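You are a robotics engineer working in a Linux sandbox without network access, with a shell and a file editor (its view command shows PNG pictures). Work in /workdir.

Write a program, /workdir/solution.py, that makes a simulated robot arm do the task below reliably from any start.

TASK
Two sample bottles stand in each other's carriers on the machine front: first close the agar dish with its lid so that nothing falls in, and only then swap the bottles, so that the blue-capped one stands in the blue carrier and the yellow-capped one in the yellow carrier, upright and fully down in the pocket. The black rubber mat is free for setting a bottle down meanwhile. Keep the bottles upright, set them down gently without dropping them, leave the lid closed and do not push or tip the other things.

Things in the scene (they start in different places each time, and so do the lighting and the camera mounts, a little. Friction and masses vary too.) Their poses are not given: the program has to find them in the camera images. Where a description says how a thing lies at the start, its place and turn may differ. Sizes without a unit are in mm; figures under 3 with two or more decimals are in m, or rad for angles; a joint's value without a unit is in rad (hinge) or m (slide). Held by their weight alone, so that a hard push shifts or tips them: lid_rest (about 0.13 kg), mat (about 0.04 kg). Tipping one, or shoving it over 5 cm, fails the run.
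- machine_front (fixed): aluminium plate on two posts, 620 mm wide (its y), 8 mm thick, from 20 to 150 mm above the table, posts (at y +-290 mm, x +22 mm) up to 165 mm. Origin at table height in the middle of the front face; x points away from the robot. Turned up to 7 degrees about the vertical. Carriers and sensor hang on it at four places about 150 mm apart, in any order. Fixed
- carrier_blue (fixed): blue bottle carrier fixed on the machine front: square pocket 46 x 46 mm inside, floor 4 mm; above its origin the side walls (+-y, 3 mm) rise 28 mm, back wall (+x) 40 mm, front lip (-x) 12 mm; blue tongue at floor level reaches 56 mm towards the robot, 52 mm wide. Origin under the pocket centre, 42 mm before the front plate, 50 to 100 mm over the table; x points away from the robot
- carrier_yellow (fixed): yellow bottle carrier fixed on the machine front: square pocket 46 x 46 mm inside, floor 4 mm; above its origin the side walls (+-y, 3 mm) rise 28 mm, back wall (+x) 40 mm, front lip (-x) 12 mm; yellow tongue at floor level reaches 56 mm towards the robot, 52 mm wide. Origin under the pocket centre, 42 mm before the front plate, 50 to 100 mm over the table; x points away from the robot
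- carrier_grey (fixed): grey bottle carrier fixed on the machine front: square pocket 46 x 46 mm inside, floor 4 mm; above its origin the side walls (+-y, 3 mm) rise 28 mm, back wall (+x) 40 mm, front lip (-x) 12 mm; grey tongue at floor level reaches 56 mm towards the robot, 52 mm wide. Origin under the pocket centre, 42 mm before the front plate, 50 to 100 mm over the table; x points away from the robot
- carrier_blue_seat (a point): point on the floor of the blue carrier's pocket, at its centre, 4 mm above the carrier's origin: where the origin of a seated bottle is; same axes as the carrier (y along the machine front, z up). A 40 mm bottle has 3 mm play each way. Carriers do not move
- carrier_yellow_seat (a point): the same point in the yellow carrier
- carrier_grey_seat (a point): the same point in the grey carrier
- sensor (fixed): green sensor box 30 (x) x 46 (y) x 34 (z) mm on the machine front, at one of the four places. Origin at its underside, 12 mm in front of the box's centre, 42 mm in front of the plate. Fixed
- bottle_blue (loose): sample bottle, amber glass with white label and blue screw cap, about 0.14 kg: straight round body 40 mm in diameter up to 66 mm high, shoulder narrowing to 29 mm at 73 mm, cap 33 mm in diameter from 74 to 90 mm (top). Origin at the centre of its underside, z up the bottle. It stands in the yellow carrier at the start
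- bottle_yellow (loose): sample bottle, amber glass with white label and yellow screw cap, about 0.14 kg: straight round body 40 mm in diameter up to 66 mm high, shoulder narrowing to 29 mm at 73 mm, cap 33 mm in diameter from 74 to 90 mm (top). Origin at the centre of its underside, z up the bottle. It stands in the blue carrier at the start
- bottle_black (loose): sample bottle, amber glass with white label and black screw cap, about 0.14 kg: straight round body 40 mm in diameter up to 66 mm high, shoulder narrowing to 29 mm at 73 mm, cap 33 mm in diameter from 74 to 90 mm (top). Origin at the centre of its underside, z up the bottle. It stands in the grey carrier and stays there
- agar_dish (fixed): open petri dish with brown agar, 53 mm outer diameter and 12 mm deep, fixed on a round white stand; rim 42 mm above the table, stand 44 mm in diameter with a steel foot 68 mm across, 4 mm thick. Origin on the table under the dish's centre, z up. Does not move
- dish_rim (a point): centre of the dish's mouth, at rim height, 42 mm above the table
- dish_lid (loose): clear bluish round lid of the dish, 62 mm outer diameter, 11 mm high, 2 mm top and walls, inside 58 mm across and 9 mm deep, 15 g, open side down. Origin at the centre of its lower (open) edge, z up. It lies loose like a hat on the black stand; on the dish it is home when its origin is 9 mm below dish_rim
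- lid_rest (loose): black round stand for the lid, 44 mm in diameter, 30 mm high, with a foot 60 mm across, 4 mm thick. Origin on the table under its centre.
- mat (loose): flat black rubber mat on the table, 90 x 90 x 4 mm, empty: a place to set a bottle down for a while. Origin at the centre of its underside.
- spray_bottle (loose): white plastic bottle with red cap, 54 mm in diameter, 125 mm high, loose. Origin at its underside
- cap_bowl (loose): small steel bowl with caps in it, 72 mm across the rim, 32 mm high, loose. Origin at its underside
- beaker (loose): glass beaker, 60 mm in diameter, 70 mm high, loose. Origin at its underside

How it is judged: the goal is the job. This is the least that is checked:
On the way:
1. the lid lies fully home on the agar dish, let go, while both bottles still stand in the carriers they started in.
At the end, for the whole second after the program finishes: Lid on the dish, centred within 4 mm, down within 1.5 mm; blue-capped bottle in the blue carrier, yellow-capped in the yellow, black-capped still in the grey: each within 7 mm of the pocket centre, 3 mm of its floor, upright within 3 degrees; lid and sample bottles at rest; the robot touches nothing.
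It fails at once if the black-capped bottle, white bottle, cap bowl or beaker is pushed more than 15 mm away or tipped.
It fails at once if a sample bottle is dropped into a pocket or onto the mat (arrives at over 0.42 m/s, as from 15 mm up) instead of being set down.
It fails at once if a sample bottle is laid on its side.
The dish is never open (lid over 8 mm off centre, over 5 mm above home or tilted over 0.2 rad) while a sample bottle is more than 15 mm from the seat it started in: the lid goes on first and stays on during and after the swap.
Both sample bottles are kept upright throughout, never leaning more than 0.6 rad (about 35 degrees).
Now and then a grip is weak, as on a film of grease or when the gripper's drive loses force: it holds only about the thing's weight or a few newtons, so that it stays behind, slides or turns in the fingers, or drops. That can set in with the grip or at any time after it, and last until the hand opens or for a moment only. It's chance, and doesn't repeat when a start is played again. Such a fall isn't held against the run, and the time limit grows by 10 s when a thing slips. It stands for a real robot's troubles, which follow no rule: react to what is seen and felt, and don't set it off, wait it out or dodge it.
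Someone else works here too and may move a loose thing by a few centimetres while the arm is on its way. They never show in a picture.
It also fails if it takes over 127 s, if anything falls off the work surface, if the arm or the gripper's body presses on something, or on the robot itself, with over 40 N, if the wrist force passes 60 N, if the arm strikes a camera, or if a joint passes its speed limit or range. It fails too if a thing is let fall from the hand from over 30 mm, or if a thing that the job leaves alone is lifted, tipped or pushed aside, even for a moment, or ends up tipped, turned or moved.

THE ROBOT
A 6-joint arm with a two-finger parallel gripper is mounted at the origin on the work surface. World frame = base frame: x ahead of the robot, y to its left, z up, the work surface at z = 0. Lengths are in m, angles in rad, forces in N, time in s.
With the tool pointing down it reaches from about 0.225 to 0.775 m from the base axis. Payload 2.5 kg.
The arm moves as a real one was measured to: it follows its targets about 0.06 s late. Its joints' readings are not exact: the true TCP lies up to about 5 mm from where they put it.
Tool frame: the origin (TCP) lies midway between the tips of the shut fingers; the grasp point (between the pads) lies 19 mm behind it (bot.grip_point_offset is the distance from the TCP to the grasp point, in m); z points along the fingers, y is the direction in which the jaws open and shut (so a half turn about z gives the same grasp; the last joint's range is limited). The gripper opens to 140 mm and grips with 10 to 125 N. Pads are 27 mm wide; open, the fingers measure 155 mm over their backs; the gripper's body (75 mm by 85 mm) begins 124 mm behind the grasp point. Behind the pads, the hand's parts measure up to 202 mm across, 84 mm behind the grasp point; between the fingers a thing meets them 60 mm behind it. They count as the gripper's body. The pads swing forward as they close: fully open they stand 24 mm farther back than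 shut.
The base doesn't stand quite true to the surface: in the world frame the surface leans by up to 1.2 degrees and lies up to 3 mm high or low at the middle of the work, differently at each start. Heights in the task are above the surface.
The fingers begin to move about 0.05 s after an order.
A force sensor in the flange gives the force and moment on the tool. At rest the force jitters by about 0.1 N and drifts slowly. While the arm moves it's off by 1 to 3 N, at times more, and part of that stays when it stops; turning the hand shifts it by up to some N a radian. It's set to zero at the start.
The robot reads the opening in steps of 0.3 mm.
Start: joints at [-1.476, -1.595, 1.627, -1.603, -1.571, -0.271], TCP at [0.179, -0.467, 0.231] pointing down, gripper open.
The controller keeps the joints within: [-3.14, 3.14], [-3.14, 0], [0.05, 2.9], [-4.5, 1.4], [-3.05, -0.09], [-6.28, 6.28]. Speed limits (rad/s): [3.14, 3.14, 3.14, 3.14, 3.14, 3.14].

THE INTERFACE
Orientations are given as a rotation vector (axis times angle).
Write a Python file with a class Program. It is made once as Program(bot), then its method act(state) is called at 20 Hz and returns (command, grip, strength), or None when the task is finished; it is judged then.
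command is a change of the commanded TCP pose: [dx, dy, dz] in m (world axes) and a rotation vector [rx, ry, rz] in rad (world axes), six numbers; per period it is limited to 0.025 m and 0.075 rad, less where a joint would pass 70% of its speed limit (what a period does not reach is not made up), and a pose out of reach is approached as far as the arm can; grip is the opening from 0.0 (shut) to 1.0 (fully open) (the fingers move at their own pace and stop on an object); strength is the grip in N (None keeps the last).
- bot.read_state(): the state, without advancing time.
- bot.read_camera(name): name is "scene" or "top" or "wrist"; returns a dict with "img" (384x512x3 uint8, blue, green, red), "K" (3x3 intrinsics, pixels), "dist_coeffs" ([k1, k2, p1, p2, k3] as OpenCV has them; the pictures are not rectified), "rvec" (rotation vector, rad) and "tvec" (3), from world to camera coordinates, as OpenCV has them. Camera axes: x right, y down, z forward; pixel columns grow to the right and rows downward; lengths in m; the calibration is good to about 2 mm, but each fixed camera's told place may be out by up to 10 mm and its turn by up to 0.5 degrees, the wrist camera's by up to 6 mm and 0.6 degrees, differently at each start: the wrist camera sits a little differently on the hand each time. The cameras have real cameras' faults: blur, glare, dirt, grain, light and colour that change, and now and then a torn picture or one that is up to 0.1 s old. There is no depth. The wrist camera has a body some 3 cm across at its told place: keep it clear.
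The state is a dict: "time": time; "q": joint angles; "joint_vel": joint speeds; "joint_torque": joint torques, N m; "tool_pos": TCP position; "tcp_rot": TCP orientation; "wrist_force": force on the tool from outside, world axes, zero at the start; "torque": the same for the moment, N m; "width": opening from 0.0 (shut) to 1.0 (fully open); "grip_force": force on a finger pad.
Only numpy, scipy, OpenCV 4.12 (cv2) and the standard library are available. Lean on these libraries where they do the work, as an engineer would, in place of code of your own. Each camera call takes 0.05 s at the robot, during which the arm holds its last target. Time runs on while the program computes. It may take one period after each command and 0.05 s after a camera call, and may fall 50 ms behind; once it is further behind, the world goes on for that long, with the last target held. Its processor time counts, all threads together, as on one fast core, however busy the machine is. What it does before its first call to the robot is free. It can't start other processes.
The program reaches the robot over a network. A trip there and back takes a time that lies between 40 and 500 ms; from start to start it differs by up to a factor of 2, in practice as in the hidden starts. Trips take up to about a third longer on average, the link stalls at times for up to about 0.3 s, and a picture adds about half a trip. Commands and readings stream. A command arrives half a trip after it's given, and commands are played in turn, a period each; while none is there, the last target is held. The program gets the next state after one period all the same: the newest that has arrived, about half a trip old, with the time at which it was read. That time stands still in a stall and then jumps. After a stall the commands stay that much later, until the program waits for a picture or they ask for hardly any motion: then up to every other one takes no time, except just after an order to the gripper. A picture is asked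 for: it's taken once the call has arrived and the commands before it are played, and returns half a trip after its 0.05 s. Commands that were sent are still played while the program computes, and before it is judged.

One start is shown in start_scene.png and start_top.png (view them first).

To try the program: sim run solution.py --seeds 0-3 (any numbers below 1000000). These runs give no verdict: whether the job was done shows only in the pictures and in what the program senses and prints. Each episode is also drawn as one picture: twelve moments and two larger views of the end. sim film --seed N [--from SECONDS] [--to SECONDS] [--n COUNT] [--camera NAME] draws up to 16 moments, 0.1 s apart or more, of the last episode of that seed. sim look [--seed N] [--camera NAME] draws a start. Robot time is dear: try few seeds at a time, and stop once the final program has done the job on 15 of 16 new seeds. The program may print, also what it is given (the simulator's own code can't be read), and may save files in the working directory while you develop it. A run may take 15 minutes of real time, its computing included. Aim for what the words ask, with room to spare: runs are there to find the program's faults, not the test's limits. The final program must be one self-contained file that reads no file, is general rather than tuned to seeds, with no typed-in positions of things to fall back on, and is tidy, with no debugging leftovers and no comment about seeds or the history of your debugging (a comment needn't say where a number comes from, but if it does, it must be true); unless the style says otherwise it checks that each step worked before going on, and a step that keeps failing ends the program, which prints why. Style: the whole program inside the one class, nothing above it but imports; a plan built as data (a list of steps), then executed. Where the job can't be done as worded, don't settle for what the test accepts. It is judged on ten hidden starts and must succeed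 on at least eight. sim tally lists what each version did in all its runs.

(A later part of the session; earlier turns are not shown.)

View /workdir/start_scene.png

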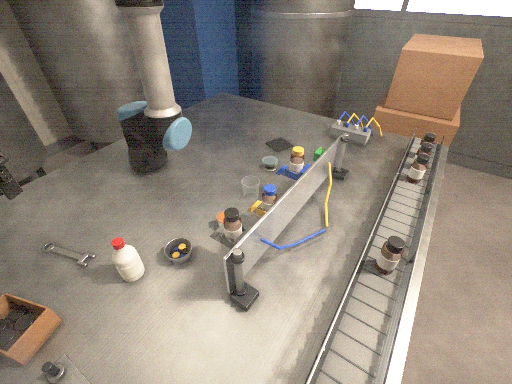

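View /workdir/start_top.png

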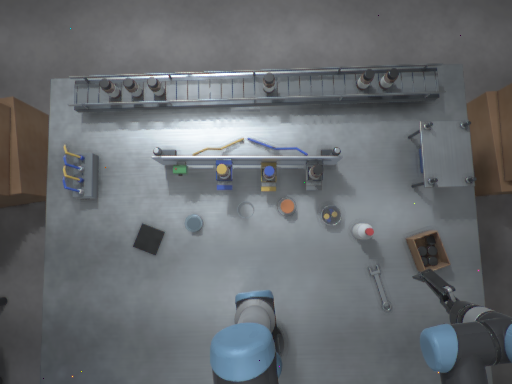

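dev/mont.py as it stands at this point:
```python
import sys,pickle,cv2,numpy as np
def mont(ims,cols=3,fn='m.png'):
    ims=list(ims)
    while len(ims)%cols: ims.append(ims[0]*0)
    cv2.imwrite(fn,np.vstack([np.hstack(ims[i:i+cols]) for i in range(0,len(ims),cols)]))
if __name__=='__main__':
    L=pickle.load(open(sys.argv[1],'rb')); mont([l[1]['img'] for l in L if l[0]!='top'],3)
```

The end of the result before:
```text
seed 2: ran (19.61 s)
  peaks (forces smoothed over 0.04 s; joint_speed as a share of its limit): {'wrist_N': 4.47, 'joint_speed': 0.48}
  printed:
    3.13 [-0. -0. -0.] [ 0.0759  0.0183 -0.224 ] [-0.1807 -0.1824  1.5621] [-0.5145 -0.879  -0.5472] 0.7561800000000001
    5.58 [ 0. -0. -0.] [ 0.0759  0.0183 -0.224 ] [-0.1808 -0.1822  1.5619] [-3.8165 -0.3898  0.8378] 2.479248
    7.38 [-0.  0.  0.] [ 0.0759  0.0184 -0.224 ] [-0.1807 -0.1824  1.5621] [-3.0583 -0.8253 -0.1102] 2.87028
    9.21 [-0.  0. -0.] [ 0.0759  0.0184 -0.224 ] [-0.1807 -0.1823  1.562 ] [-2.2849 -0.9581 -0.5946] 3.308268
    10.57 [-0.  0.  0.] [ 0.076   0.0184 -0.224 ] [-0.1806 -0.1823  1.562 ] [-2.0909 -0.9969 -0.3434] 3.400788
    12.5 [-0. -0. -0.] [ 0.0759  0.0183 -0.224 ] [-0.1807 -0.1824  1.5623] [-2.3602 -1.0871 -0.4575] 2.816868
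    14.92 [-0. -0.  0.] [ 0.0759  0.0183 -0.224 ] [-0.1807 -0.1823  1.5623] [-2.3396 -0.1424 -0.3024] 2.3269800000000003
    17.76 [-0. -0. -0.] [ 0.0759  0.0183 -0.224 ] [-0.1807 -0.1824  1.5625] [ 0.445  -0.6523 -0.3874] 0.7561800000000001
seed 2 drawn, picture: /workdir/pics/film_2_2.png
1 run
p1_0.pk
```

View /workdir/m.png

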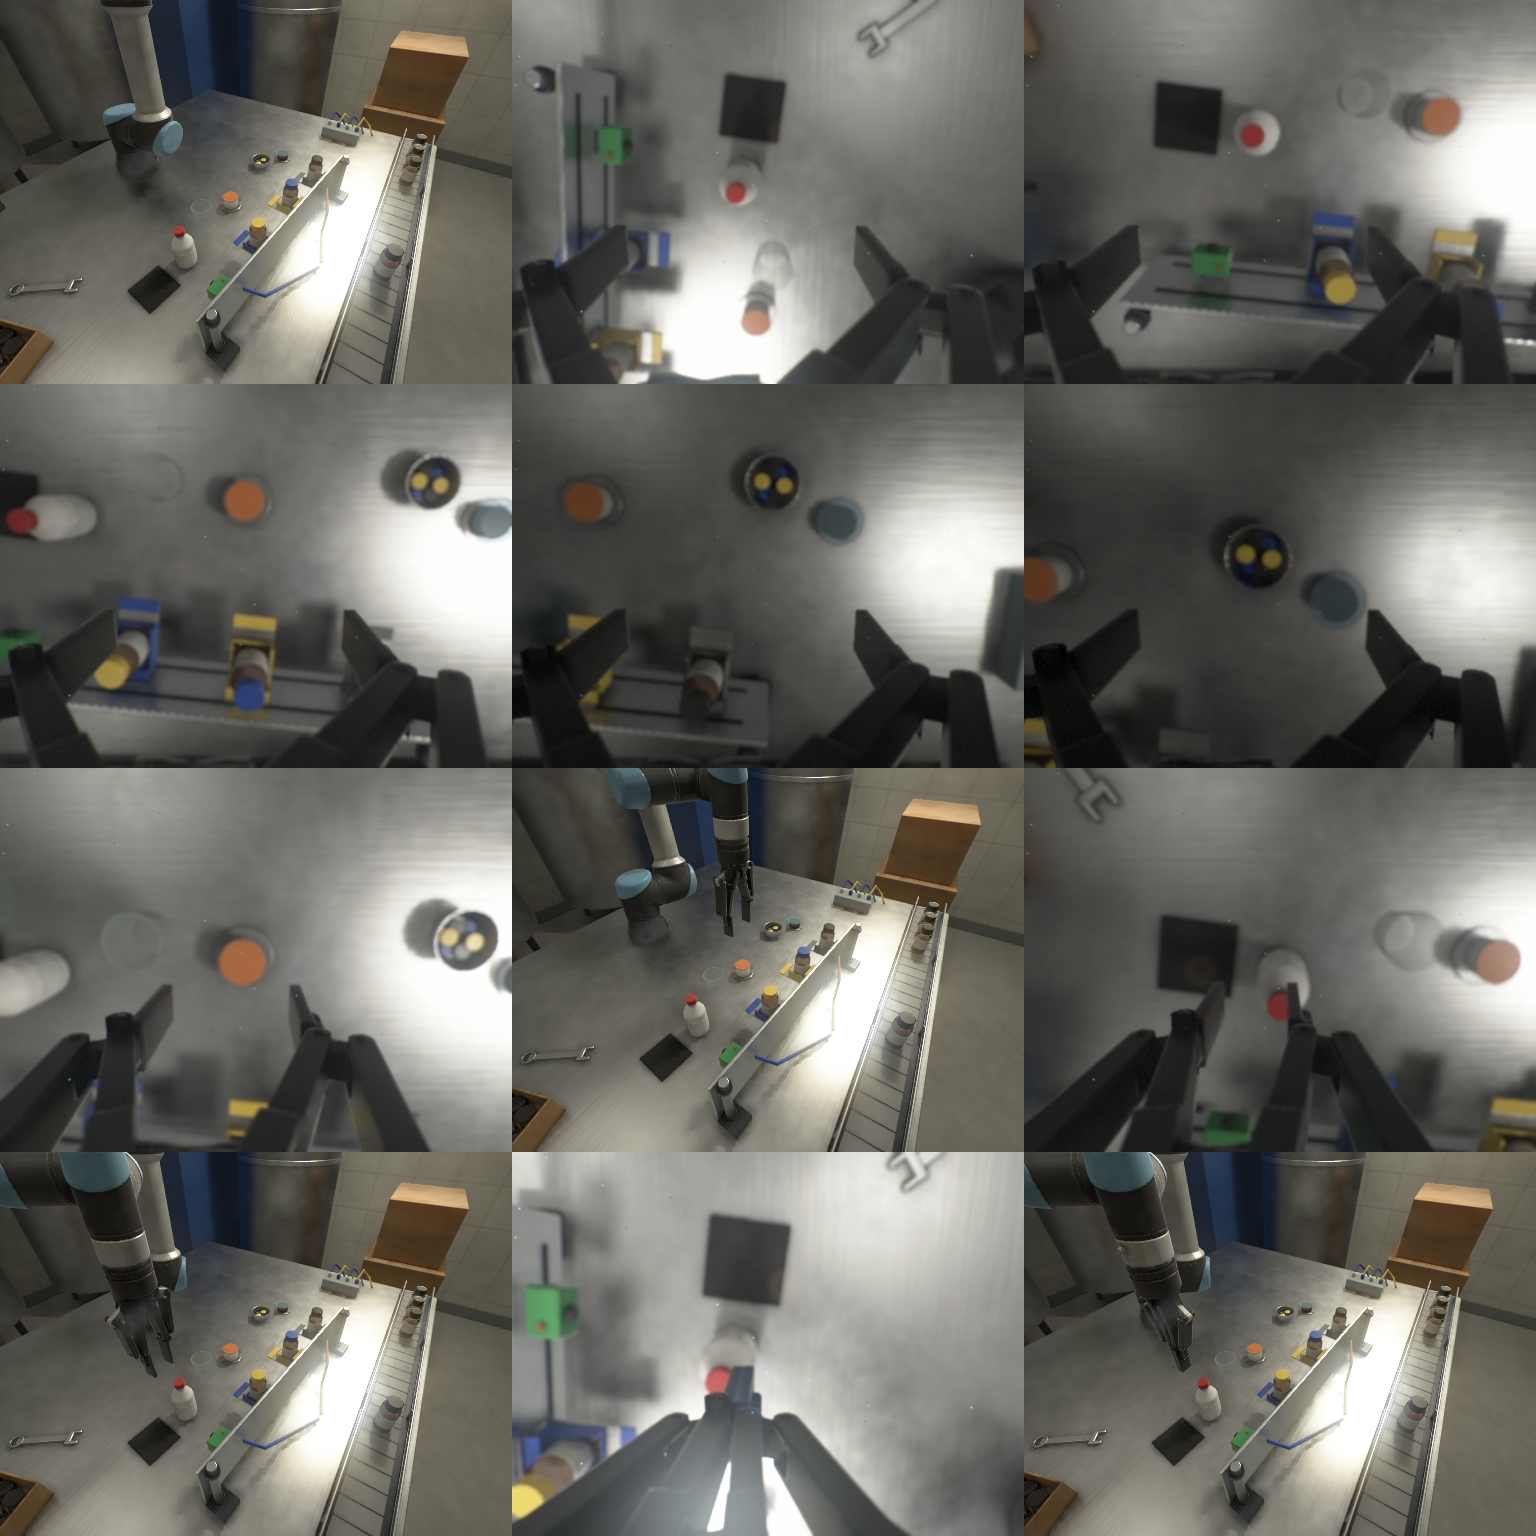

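```bash
cd /workdir; python3 -c "
import pickle,cv2,numpy as np
from dev.mont import mont
L=pickle.load(open('data/p1_0.pk','rb')); W=[l[1]['img'] for l in L if l[0]=='wrist']
def c(im,x,y,r=64): return cv2.resize(cv2.getRectSubPix(im,(2*r,2*r),(x,y)),(512,512),interpolation=cv2.INTER_CUBIC)
mont([c(W[2],250,280),c(W[1],310,260),c(W[4],310,215),c(W[5],242,190),c(W[5],132,175),c(W[6],470,190)])
ims=[cv2.imread(f'pics/look_{i}.png') for i in range(1,7)]
mont([cv2.resize(i[100:270,90:410],None,fx=2.5,fy=2.5,interpolation=cv2.INTER_CUBIC) for i in ims],2,'m2.png')
"
```

View /workdir/m.png

View /workdir/m2.png

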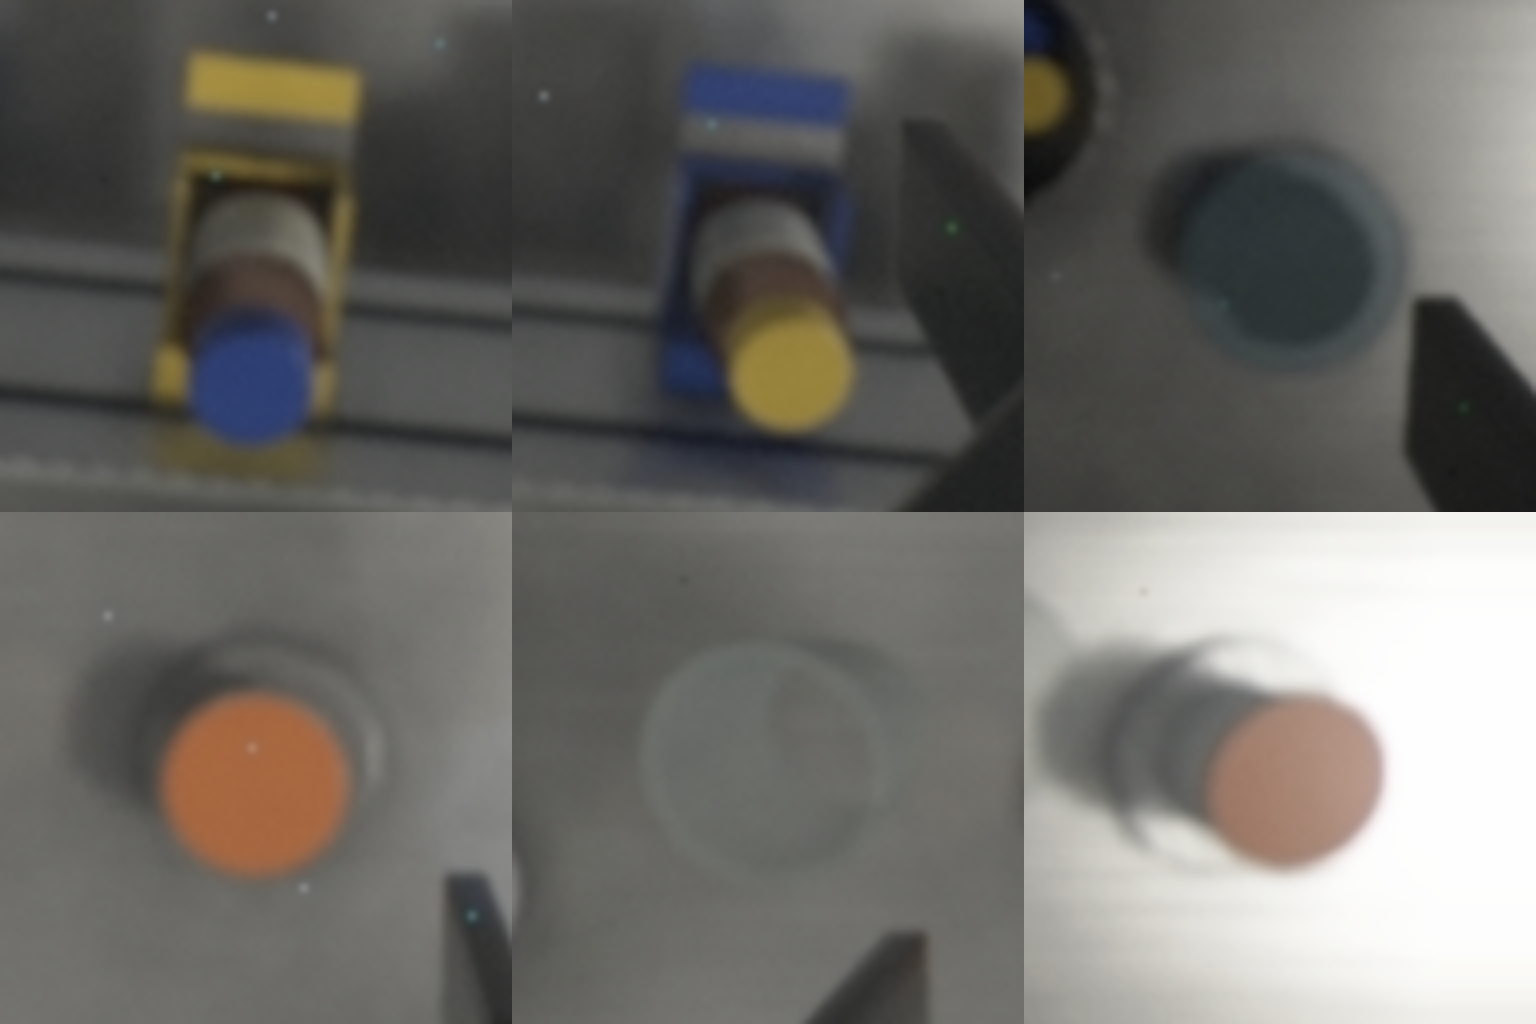

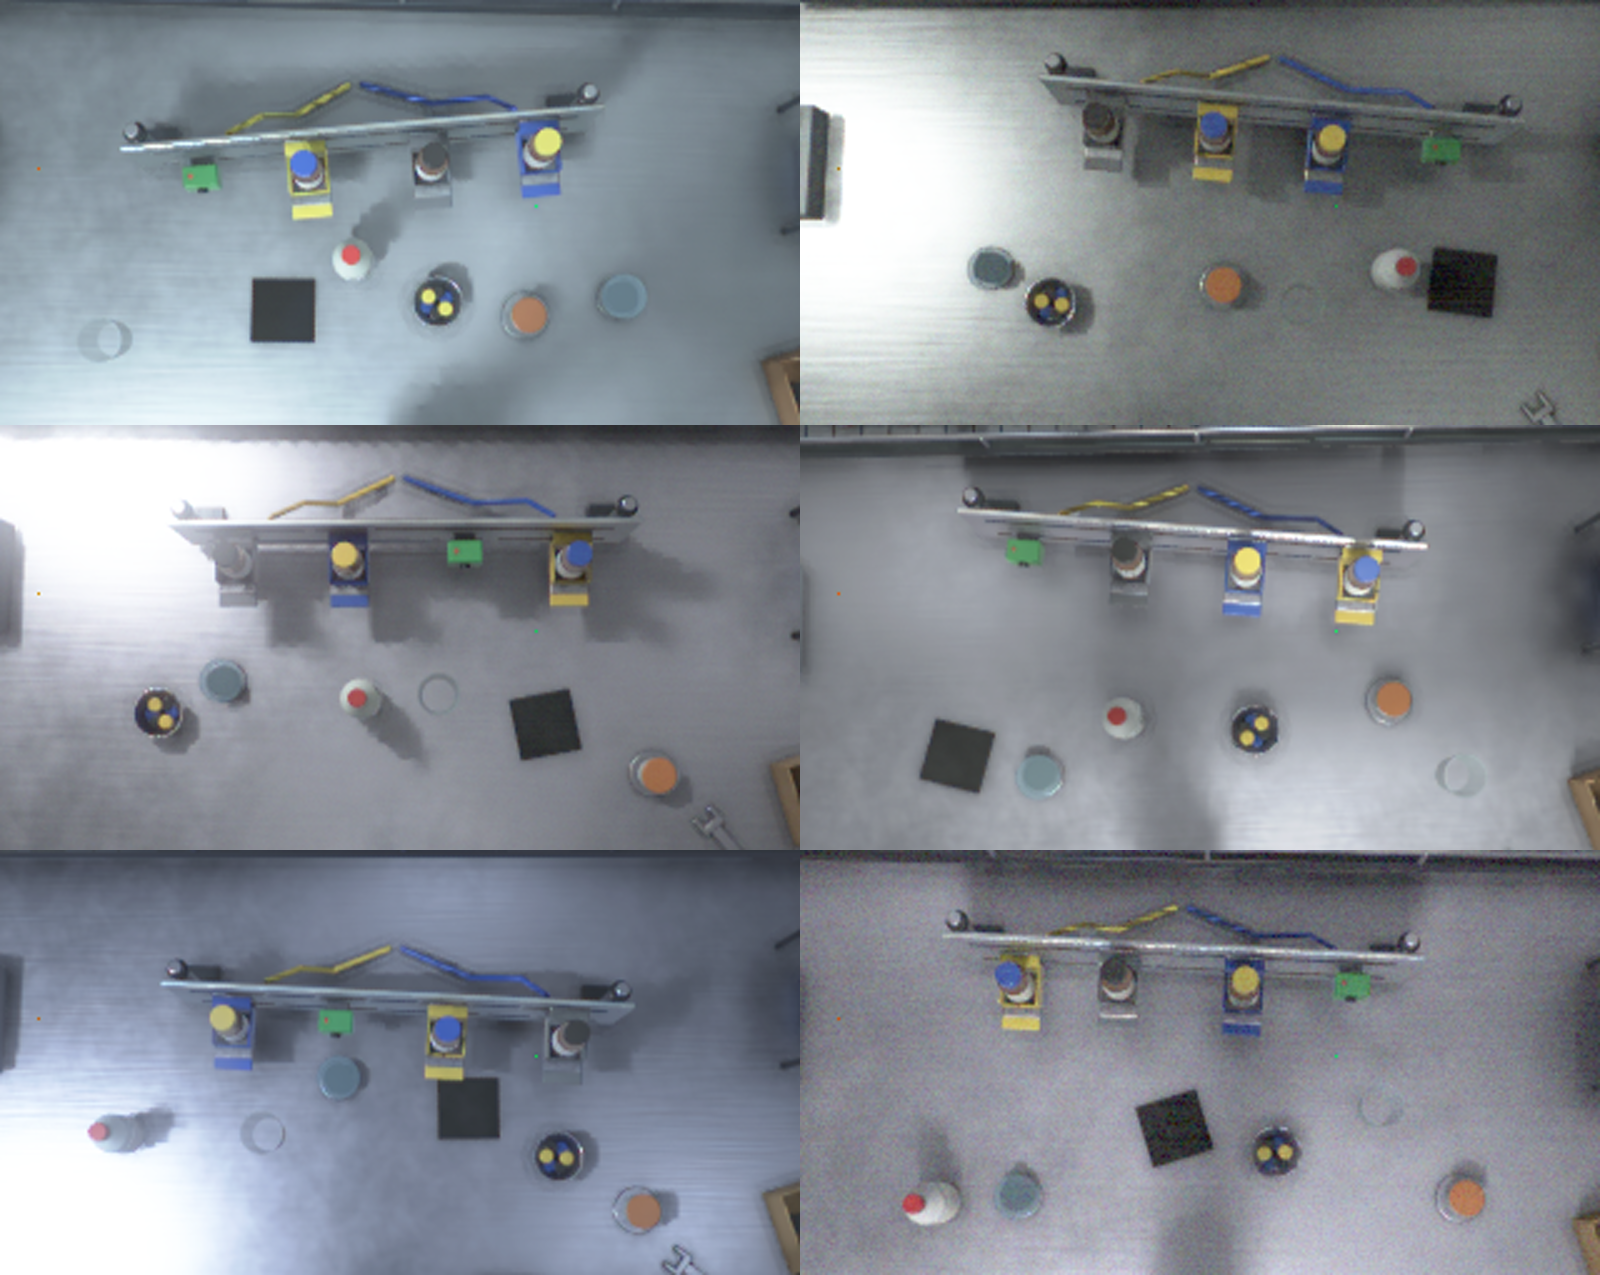

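```bash
cd /workdir; mkdir -p data/top; for s in $(seq 1 30); do f=$(sim look --seed $s --camera top | awk '{print $2}'); cp $f data/top/$s.png; done
cat > dev/top.py <<'E'
import cv2,numpy as np,pickle,sys
sys.path.insert(0,'dev'); from mont import mont
L=pickle.load(open('data/p1_0.pk','rb')); cam=L[0][1]
def rect(img,z,res=0.003):
    xs=np.arange(0.78,0.2,-res); ys=np.arange(0.55,-0.55,-res)
    X,Y=np.meshgrid(xs,ys,indexing='ij'); P=np.stack([X,Y,X*0+z],-1).reshape(-1,3)
    uv=cv2.projectPoints(P,cam['rvec'],cam['tvec'],cam['K'],cam['dist_coeffs'])[0].reshape(*X.shape,2).astype('f4')
    return cv2.remap(img,uv,None,cv2.INTER_LINEAR)
mont([rect(cv2.imread(f'data/top/{s}.png'),0.03,0.0028) for s in range(3,31)],4)
E
python3 dev/top.py
```

View /workdir/m.png

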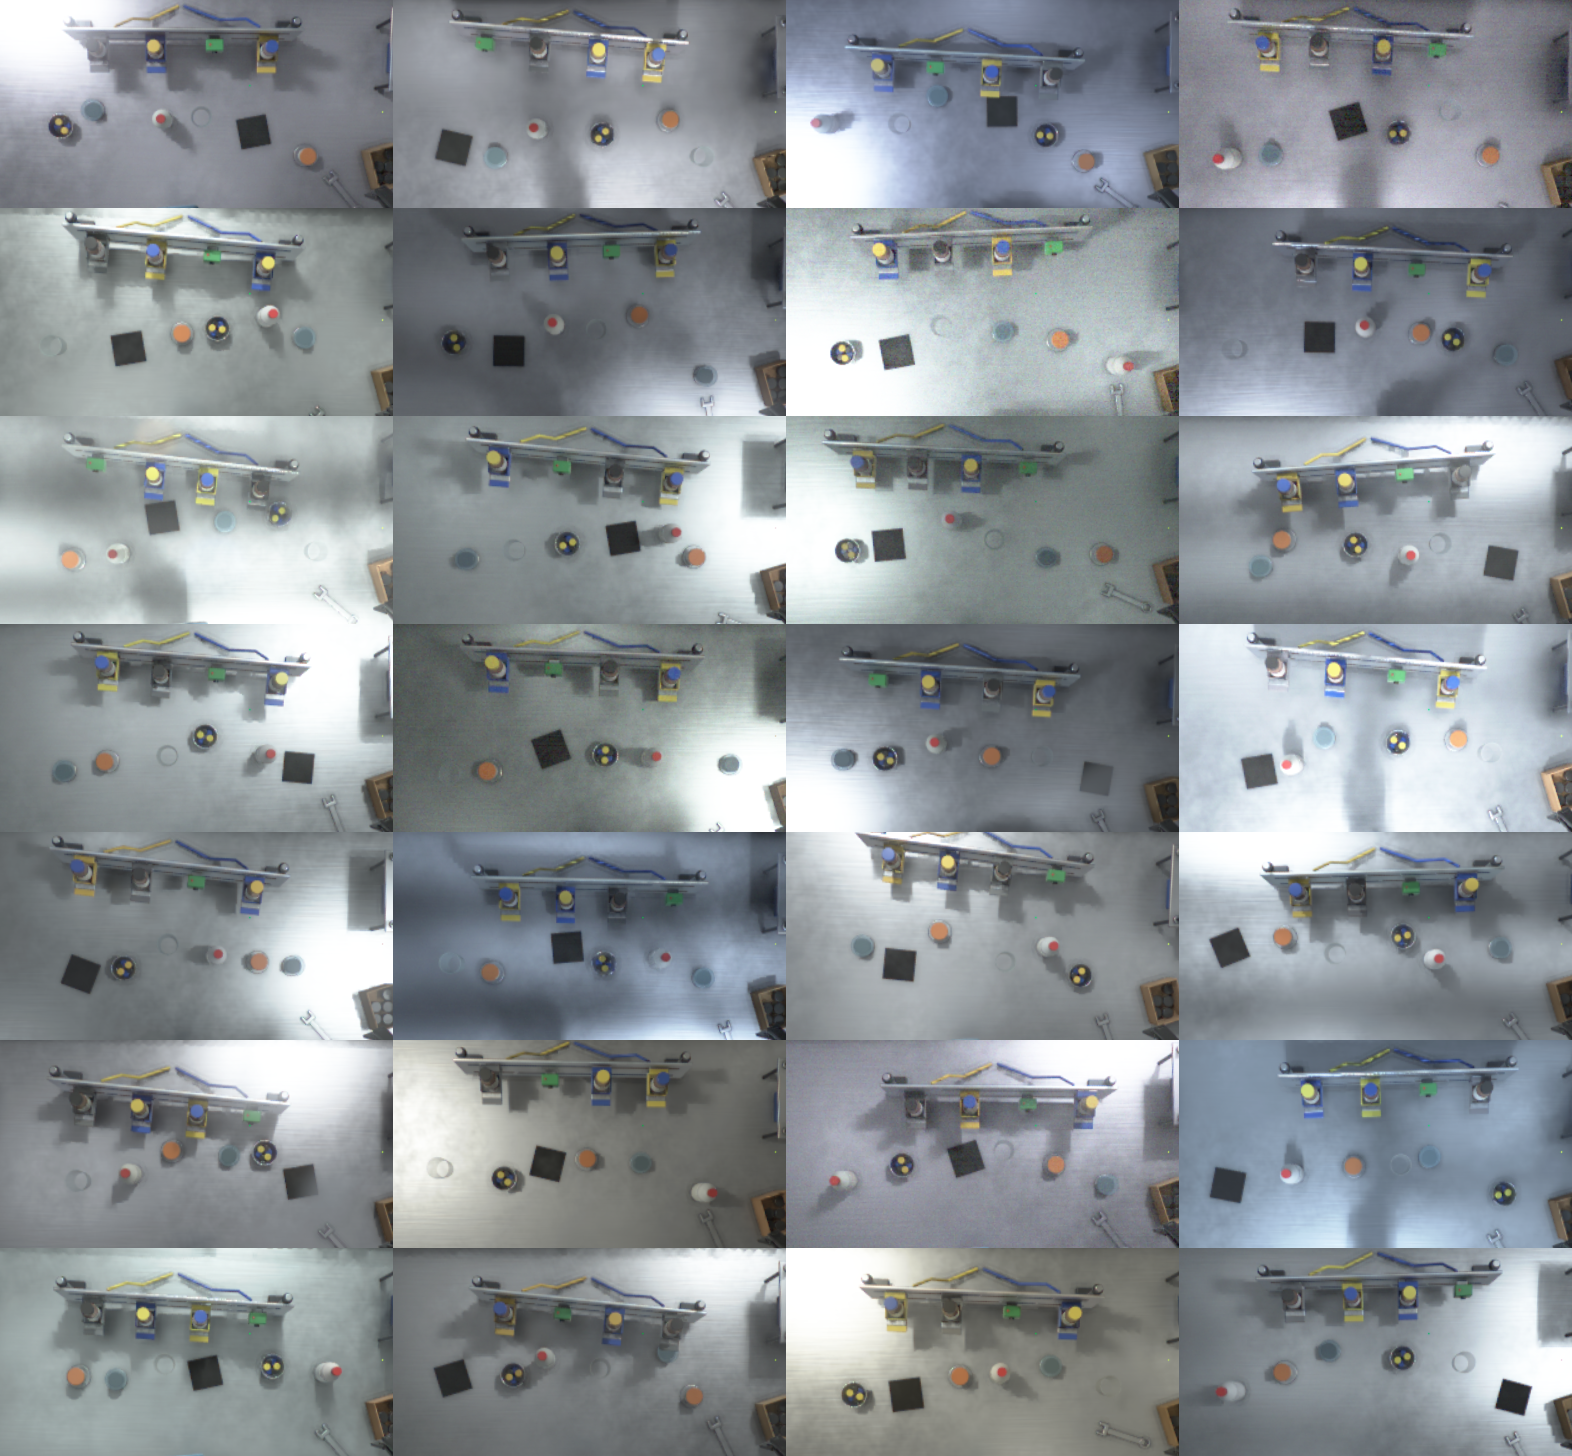

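```bash
cd /workdir; f=$(sim look --seed 28 --camera scene | awk '{print $2}'); g=$(sim look --seed 23 --camera scene | awk '{print $2}'); python3 -c "
import cv2
from dev.mont import mont
r=lambda i:cv2.resize(i,None,fx=3,fy=3,interpolation=cv2.INTER_CUBIC)
mont([r(cv2.imread(f'data/top/{s}.png')[120:260,140:400]) for s in (28,11,23,26)]+[r(cv2.imread(f)[130:270,130:390]) for f in ('$f','$g')],2)"
```

View /workdir/m.png

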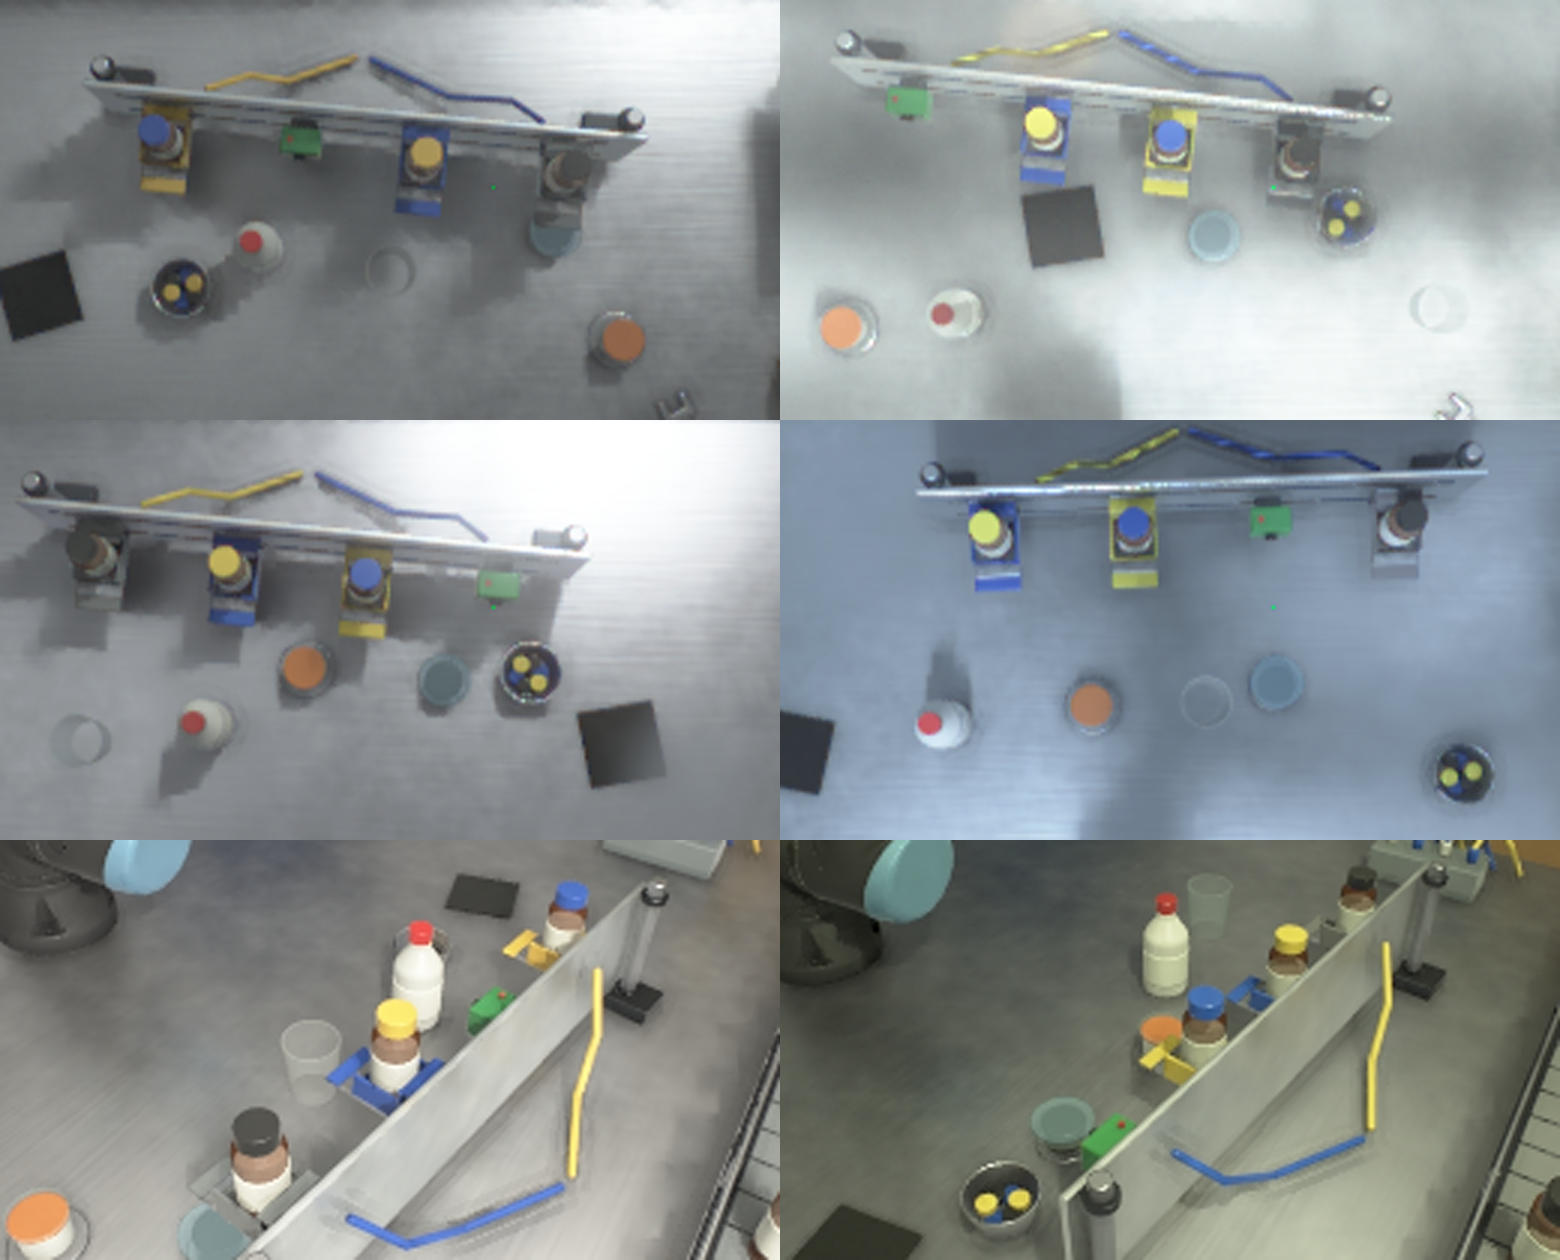

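```bash
cd /workdir; cat > solution.py <<'E'
import cv2
import numpy as np
from scipy.optimize import least_squares
from scipy.spatial.transform import Rotation


class Program:
    """Closes the agar dish, then swaps the two sample bottles by way of the mat."""

    HUE = {"red": 356, "agar": 20, "yellow": 50, "green": 130, "blue": 226}

    def __init__(self, bot):
        self.bot = bot

    # ------------------------------------------------------------ pictures

    def picture(self, camera):
        """A white-balanced picture together with the camera's told pose."""
        shot = self.bot.read_camera(camera)
        image = cv2.medianBlur(shot["img"], 3).astype(np.float32)
        pixels = image[::4, ::4].reshape(-1, 3)
        grey = pixels.mean(axis=1, keepdims=True)
        usable = (grey[:, 0] > 30) & (grey[:, 0] < 220)
        if usable.sum() > 100:
            image /= np.median(pixels[usable] / grey[usable], axis=0)
        rot = Rotation.from_rotvec(np.ravel(shot["rvec"])).as_matrix().T
        return {"image": image, "K": np.asarray(shot["K"], float),
                "dist": np.asarray(shot["dist_coeffs"], float),
                "rot": rot, "pos": -rot @ np.ravel(shot["tvec"]), "camera": camera}

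    def pose_of(self, shot):
        return shot["rot"], shot["pos"]

    def sample(self, shot, points):
        """The picture's colours at a 2-D array of world points."""
        rot, pos = self.pose_of(shot)
        local = (points - pos) @ rot
        flat = local[..., :2] / local[..., 2:]
        r2 = (flat ** 2).sum(axis=-1, keepdims=True)
        k1, k2, _, _, k3 = shot["dist"]
        flat = flat * (1 + r2 * (k1 + r2 * (k2 + r2 * k3)))
        pixels = flat * np.diag(shot["K"])[:2] + shot["K"][:2, 2]
        return cv2.remap(shot["image"], pixels.astype(np.float32), None, cv2.INTER_LINEAR,
                         borderMode=cv2.BORDER_REPLICATE)

    @staticmethod
    def grid(centre, half_x, half_y, step):
        """A level grid of world points round a centre."""
        x, y = (np.arange(-round(h / step), round(h / step) + 1) * step for h in (half_x, half_y))
        x, y = np.meshgrid(x, y, indexing="ij")
        return np.stack([x, y, 0 * x], axis=-1) + centre

    def likeness(self, colours, colour):
        """How much each pixel looks like the named colour, whatever its brightness."""
        if colour == "black":
            return -np.log(colours.mean(axis=-1) + 10)
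        hue, saturation, value = cv2.split(cv2.cvtColor(colours, cv2.COLOR_BGR2HSV))
        if colour == "teal":
            blue, green, red = cv2.split(colours)
            tint = (0.6 * green + 0.4 * blue - red) / (value + 40)
            return np.clip(tint, -0.05, 0.2) * (saturation < 0.5) * (np.abs(blue - green) < 0.2 * value)
        width = {"red": 12, "agar": 12, "yellow": 16}.get(colour, 25)
        off = (hue - self.HUE[colour] + 180) % 360 - 180
        strength = np.clip((saturation * value / (value + 15) - 0.1) / 0.25, 0, 1)
        return strength * np.exp(-(off / width) ** 2)

    @staticmethod
    def match(values, step, size, yaw=0.0, border=0.008):
        """Mean inside a disc (size = radius) or a rectangle (half sides) less the mean around it."""
        n = int((np.linalg.norm(size) + border) / step) + 1
        x, y = np.mgrid[-n:n + 1, -n:n + 1] * step
        if np.isscalar(size):
            outside = np.hypot(x, y) - size
        else:
            c, s = np.cos(yaw), np.sin(yaw)
            outside = np.maximum(abs(c * x + s * y) - size[0], abs(c * y - s * x) - size[1])
        inner, outer = outside < 0, (outside > 0) & (outside < border)
        kernel = inner / inner.sum() - outer / outer.sum()
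        return cv2.filter2D(values.astype(np.float32), -1, kernel.astype(np.float32),
                            borderType=cv2.BORDER_REPLICATE)

    @staticmethod
    def peak(score, points):
        best = np.unravel_index(np.argmax(score), score.shape)
        return points[best].copy(), float(score[best])

    def overview(self):
        """Rough places of everything, from the top camera."""
        shots = [self.picture("top") for _ in range(3)]
        shot = dict(shots[0], image=np.median([s["image"] for s in shots], axis=0))
        step, found = 0.003, {}

        def scan(height):
            points = self.grid(np.array([0.5, 0.0, height]), 0.27, 0.5, step)
            return points, self.sample(shot, points)

        def near(points, place, radius):
            return np.linalg.norm(points[..., :2] - place[:2], axis=-1) < radius

        for cap, carrier in (("blue", "yellow"), ("yellow", "blue")):
            points, colours = scan(0.169)
            caps = self.match(self.likeness(colours, cap), step, 0.0165)
            low, colours = scan(0.079)
            tongues = self.match(self.likeness(colours, carrier), step, (0.009, 0.026))
            behind = cv2.dilate(np.roll(tongues, round(0.047 / step), axis=0), np.ones((7, 9)))
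            found[cap], s = self.peak(np.minimum(caps, behind), points)
            ahead = near(low, found[cap] - [0.047, 0, 0], 0.02)
            found[carrier + " tongue"], _ = self.peak(tongues * ahead, low)
            self.sc[cap]=s
        a, b = found["blue"], found["yellow"]
        yaw = np.arctan((a[0] - b[0]) / (b[1] - a[1]))
        ahead = np.array([np.cos(yaw), np.sin(yaw), 0])

        points, colours = scan(0.11)
        found["sensor"], self.sc['sensor'] = self.peak(self.match(self.likeness(colours, "green"), step, (0.015, 0.023)), points)
        for name, colour, height, size in (("spray", "red", 0.125, 0.013), ("dish", "agar", 0.038, 0.025),
                                           ("mat", "black", 0.004, (0.045, 0.045)),
                                           ("lid", "teal", 0.032, 0.031), ("bowl", "black", 0.03, 0.034)):
            points, colours = scan(height)
            values = self.likeness(colours, colour)
            turns = [0.0] if np.isscalar(size) else np.arange(0, np.pi / 2, 0.2)
            score = np.max([self.match(values, step, size, turn) for turn in turns], axis=0)
            if name in ("bowl", "mat"):
                caps = cv2.blur(self.likeness(colours, "yellow"), (17, 17))
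                score = caps if name == "bowl" else score - 8 * caps
            free = (points - a) @ ahead < -0.035
            for other in ("spray", "dish", "mat", "lid"):
                if other in found:
                    free &= ~near(points, found[other], 0.06)
            for other in ("blue tongue", "yellow tongue"):
                free &= ~near(points, found[other], 0.04 if name == "bowl" else 0)
            found[name], self.sc[name] = self.peak(score * free, points)
            self.sc[name+'2'] = self.peak(score * free*~near(points,found[name],0.06), points)[1]
        return found
E
cat > dev/top.py <<'E'
import cv2,numpy as np,pickle,sys,time
sys.path[:0]=['dev','.']; from mont import mont
from solution import Program
L=pickle.load(open('data/p1_0.pk','rb')); cam=L[0][1]
class Bot:
    def read_camera(s,n): return dict(cam,img=s.img)
ims=[]
for s in range(1,31):
    b=Bot(); b.img=cv2.imread(f'data/top/{s}.png'); p=Program(b); p.sc={}; t=time.process_time(); f=p.overview()
    print(s,round(time.process_time()-t,2),' '.join(f'{k}:{v:.2f}' for k,v in p.sc.items()))
    im=b.img.copy()
    for k,v in f.items():
        u=cv2.projectPoints(v[None],cam['rvec'],cam['tvec'],cam['K'],cam['dist_coeffs'])[0].ravel()
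        cv2.circle(im,tuple(int(round(x)) for x in u),1,(255,0,255),-1)
        if 'tongue' not in k: cv2.putText(im,k[:2],(int(u[0])-6,int(u[1])+(20 if k not in('blue','yellow') else -12)),0,0.4,(0,0,255))
    ims.append(im[120:280,90:410])
mont(ims,5)
E
python3 dev/top.py
```

View /workdir/m.png

```text
1 0.34 blue:0.82 yellow:0.85 sensor:0.80 spray:0.69 spray2:0.02 dish:0.87 dish2:0.34 mat:0.86 mat2:0.15 lid:0.07 lid2:0.01 bowl:0.25 bowl2:0.23
2 0.31 blue:0.80 yellow:0.84 sensor:0.76 spray:0.76 spray2:0.02 dish:0.84 dish2:0.07 mat:0.65 mat2:0.30 lid:0.07 lid2:0.01 bowl:0.26 bowl2:0.12
3 0.32 blue:0.78 yellow:0.83 sensor:0.92 spray:0.64 spray2:0.02 dish:0.81 dish2:0.16 mat:0.73 mat2:0.18 lid:0.07 lid2:0.01 bowl:0.23 bowl2:0.23
4 0.33 blue:0.81 yellow:0.81 sensor:0.83 spray:0.55 spray2:0.00 dish:0.77 dish2:0.18 mat:0.62 mat2:0.13 lid:0.08 lid2:0.01 bowl:0.24 bowl2:0.23
5 0.31 blue:0.79 yellow:0.75 sensor:0.89 spray:0.49 spray2:0.02 dish:0.78 dish2:0.11 mat:0.68 mat2:0.09 lid:0.08 lid2:0.02 bowl:0.32 bowl2:0.30
6 0.35 blue:0.79 yellow:0.79 sensor:0.82 spray:0.78 spray2:0.03 dish:0.81 dish2:0.11 mat:0.70 mat2:0.15 lid:0.07 lid2:0.02 bowl:0.37 bowl2:0.23
7 0.32 blue:0.80 yellow:0.81 sensor:0.73 spray:0.74 spray2:0.01 dish:0.87 dish2:0.11 mat:0.75 mat2:0.17 lid:0.08 lid2:0.01 bowl:0.23 bowl2:0.16
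8 0.33 blue:0.75 yellow:0.87 sensor:0.82 spray:0.67 spray2:0.02 dish:0.85 dish2:0.25 mat:0.84 mat2:0.19 lid:0.05 lid2:0.01 bowl:0.27 bowl2:0.13
9 0.36 blue:0.69 yellow:0.81 sensor:0.80 spray:0.81 spray2:0.06 dish:0.84 dish2:0.17 mat:0.73 mat2:0.13 lid:0.06 lid2:0.03 bowl:0.20 bowl2:0.15
10 0.33 blue:0.82 yellow:0.80 sensor:0.77 spray:0.63 spray2:0.02 dish:0.88 dish2:0.06 mat:0.81 mat2:0.13 lid:0.06 lid2:0.02 bowl:0.22 bowl2:0.15
11 0.32 blue:0.70 yellow:0.81 sensor:0.61 spray:0.53 spray2:0.01 dish:0.84 dish2:0.20 mat:0.45 mat2:0.11 lid:0.06 lid2:0.02 bowl:0.15 bowl2:0.08
12 0.32 blue:0.81 yellow:0.82 sensor:0.81 spray:0.75 spray2:0.03 dish:0.82 dish2:0.22 mat:0.90 mat2:0.32 lid:0.06 lid2:0.01 bowl:0.27 bowl2:0.11
13 0.29 blue:0.62 yellow:0.80 sensor:0.66 spray:0.76 spray2:0.06 dish:0.77 dish2:0.24 mat:0.85 mat2:0.16 lid:0.05 lid2:0.02 bowl:0.13 bowl2:0.10
14 0.31 blue:0.77 yellow:0.82 sensor:0.70 spray:0.69 spray2:0.01 dish:0.88 dish2:0.13 mat:0.59 mat2:0.14 lid:0.06 lid2:0.01 bowl:0.25 bowl2:0.18
15 0.3 blue:0.83 yellow:0.65 sensor:0.65 spray:0.65 spray2:0.01 dish:0.86 dish2:0.19 mat:0.88 mat2:0.19 lid:0.07 lid2:0.01 bowl:0.23 bowl2:0.17
16 0.33 blue:0.85 yellow:0.83 sensor:0.64 spray:0.65 spray2:0.01 dish:0.84 dish2:0.01 mat:0.62 mat2:0.18 lid:0.06 lid2:0.02 bowl:0.24 bowl2:0.12
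17 0.33 blue:0.82 yellow:0.86 sensor:0.83 spray:0.68 spray2:0.01 dish:0.85 dish2:0.15 mat:0.28 mat2:0.24 lid:0.01 lid2:0.01 bowl:0.25 bowl2:0.24
18 0.33 blue:0.83 yellow:0.77 sensor:0.81 spray:0.70 spray2:0.01 dish:0.59 dish2:0.25 mat:0.66 mat2:0.11 lid:0.07 lid2:0.02 bowl:0.24 bowl2:0.16
19 0.34 blue:0.61 yellow:0.64 sensor:0.73 spray:0.74 spray2:0.02 dish:0.75 dish2:0.11 mat:0.63 mat2:0.21 lid:0.06 lid2:0.01 bowl:0.20 bowl2:0.18
20 0.32 blue:0.83 yellow:0.86 sensor:0.82 spray:0.65 spray2:0.02 dish:0.83 dish2:0.21 mat:0.81 mat2:0.17 lid:0.07 lid2:0.02 bowl:0.21 bowl2:0.21
21 0.34 blue:0.60 yellow:0.74 sensor:0.77 spray:0.77 spray2:0.01 dish:0.86 dish2:0.28 mat:0.87 mat2:0.19 lid:0.07 lid2:0.01 bowl:0.22 bowl2:0.14
22 0.35 blue:0.79 yellow:0.81 sensor:0.82 spray:0.78 spray2:0.03 dish:0.89 dish2:0.22 mat:0.81 mat2:0.14 lid:0.06 lid2:0.01 bowl:0.20 bowl2:0.12
23 0.34 blue:0.81 yellow:0.83 sensor:0.24 spray:0.59 spray2:0.00 dish:0.80 dish2:0.09 mat:0.55 mat2:0.14 lid:0.06 lid2:0.01 bowl:0.24 bowl2:0.10
24 0.35 blue:0.86 yellow:0.86 sensor:0.87 spray:0.75 spray2:0.01 dish:0.84 dish2:0.31 mat:0.85 mat2:0.24 lid:0.07 lid2:0.01 bowl:0.26 bowl2:0.15
25 0.34 blue:0.77 yellow:0.66 sensor:0.45 spray:0.64 spray2:0.00 dish:0.82 dish2:0.19 mat:0.62 mat2:0.15 lid:0.07 lid2:0.02 bowl:0.24 bowl2:0.20
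26 0.32 blue:0.73 yellow:0.78 sensor:0.79 spray:0.76 spray2:0.01 dish:0.89 dish2:0.25 mat:0.69 mat2:0.13 lid:0.07 lid2:0.01 bowl:0.23 bowl2:0.08
27 0.32 blue:0.85 yellow:0.81 sensor:0.66 spray:0.78 spray2:0.01 dish:0.89 dish2:0.31 mat:0.78 mat2:0.17 lid:0.05 lid2:0.01 bowl:0.27 bowl2:0.10
28 0.32 blue:0.63 yellow:0.65 sensor:0.64 spray:0.70 spray2:0.01 dish:0.84 dish2:0.17 mat:0.72 mat2:0.14 lid:0.04 lid2:0.01 bowl:0.20 bowl2:0.17
29 0.34 blue:0.69 yellow:0.88 sensor:0.71 spray:0.74 spray2:0.02 dish:0.89 dish2:0.13 mat:0.86 mat2:0.15 lid:0.06 lid2:0.01 bowl:0.31 bowl2:0.19
30 0.33 blue:0.87 yellow:0.84 sensor:0.62 spray:0.75 spray2:0.02 dish:0.87 dish2:0.07 mat:1.24 mat2:0.20 lid:0.06 lid2:0.02 bowl:0.23 bowl2:0.12
```

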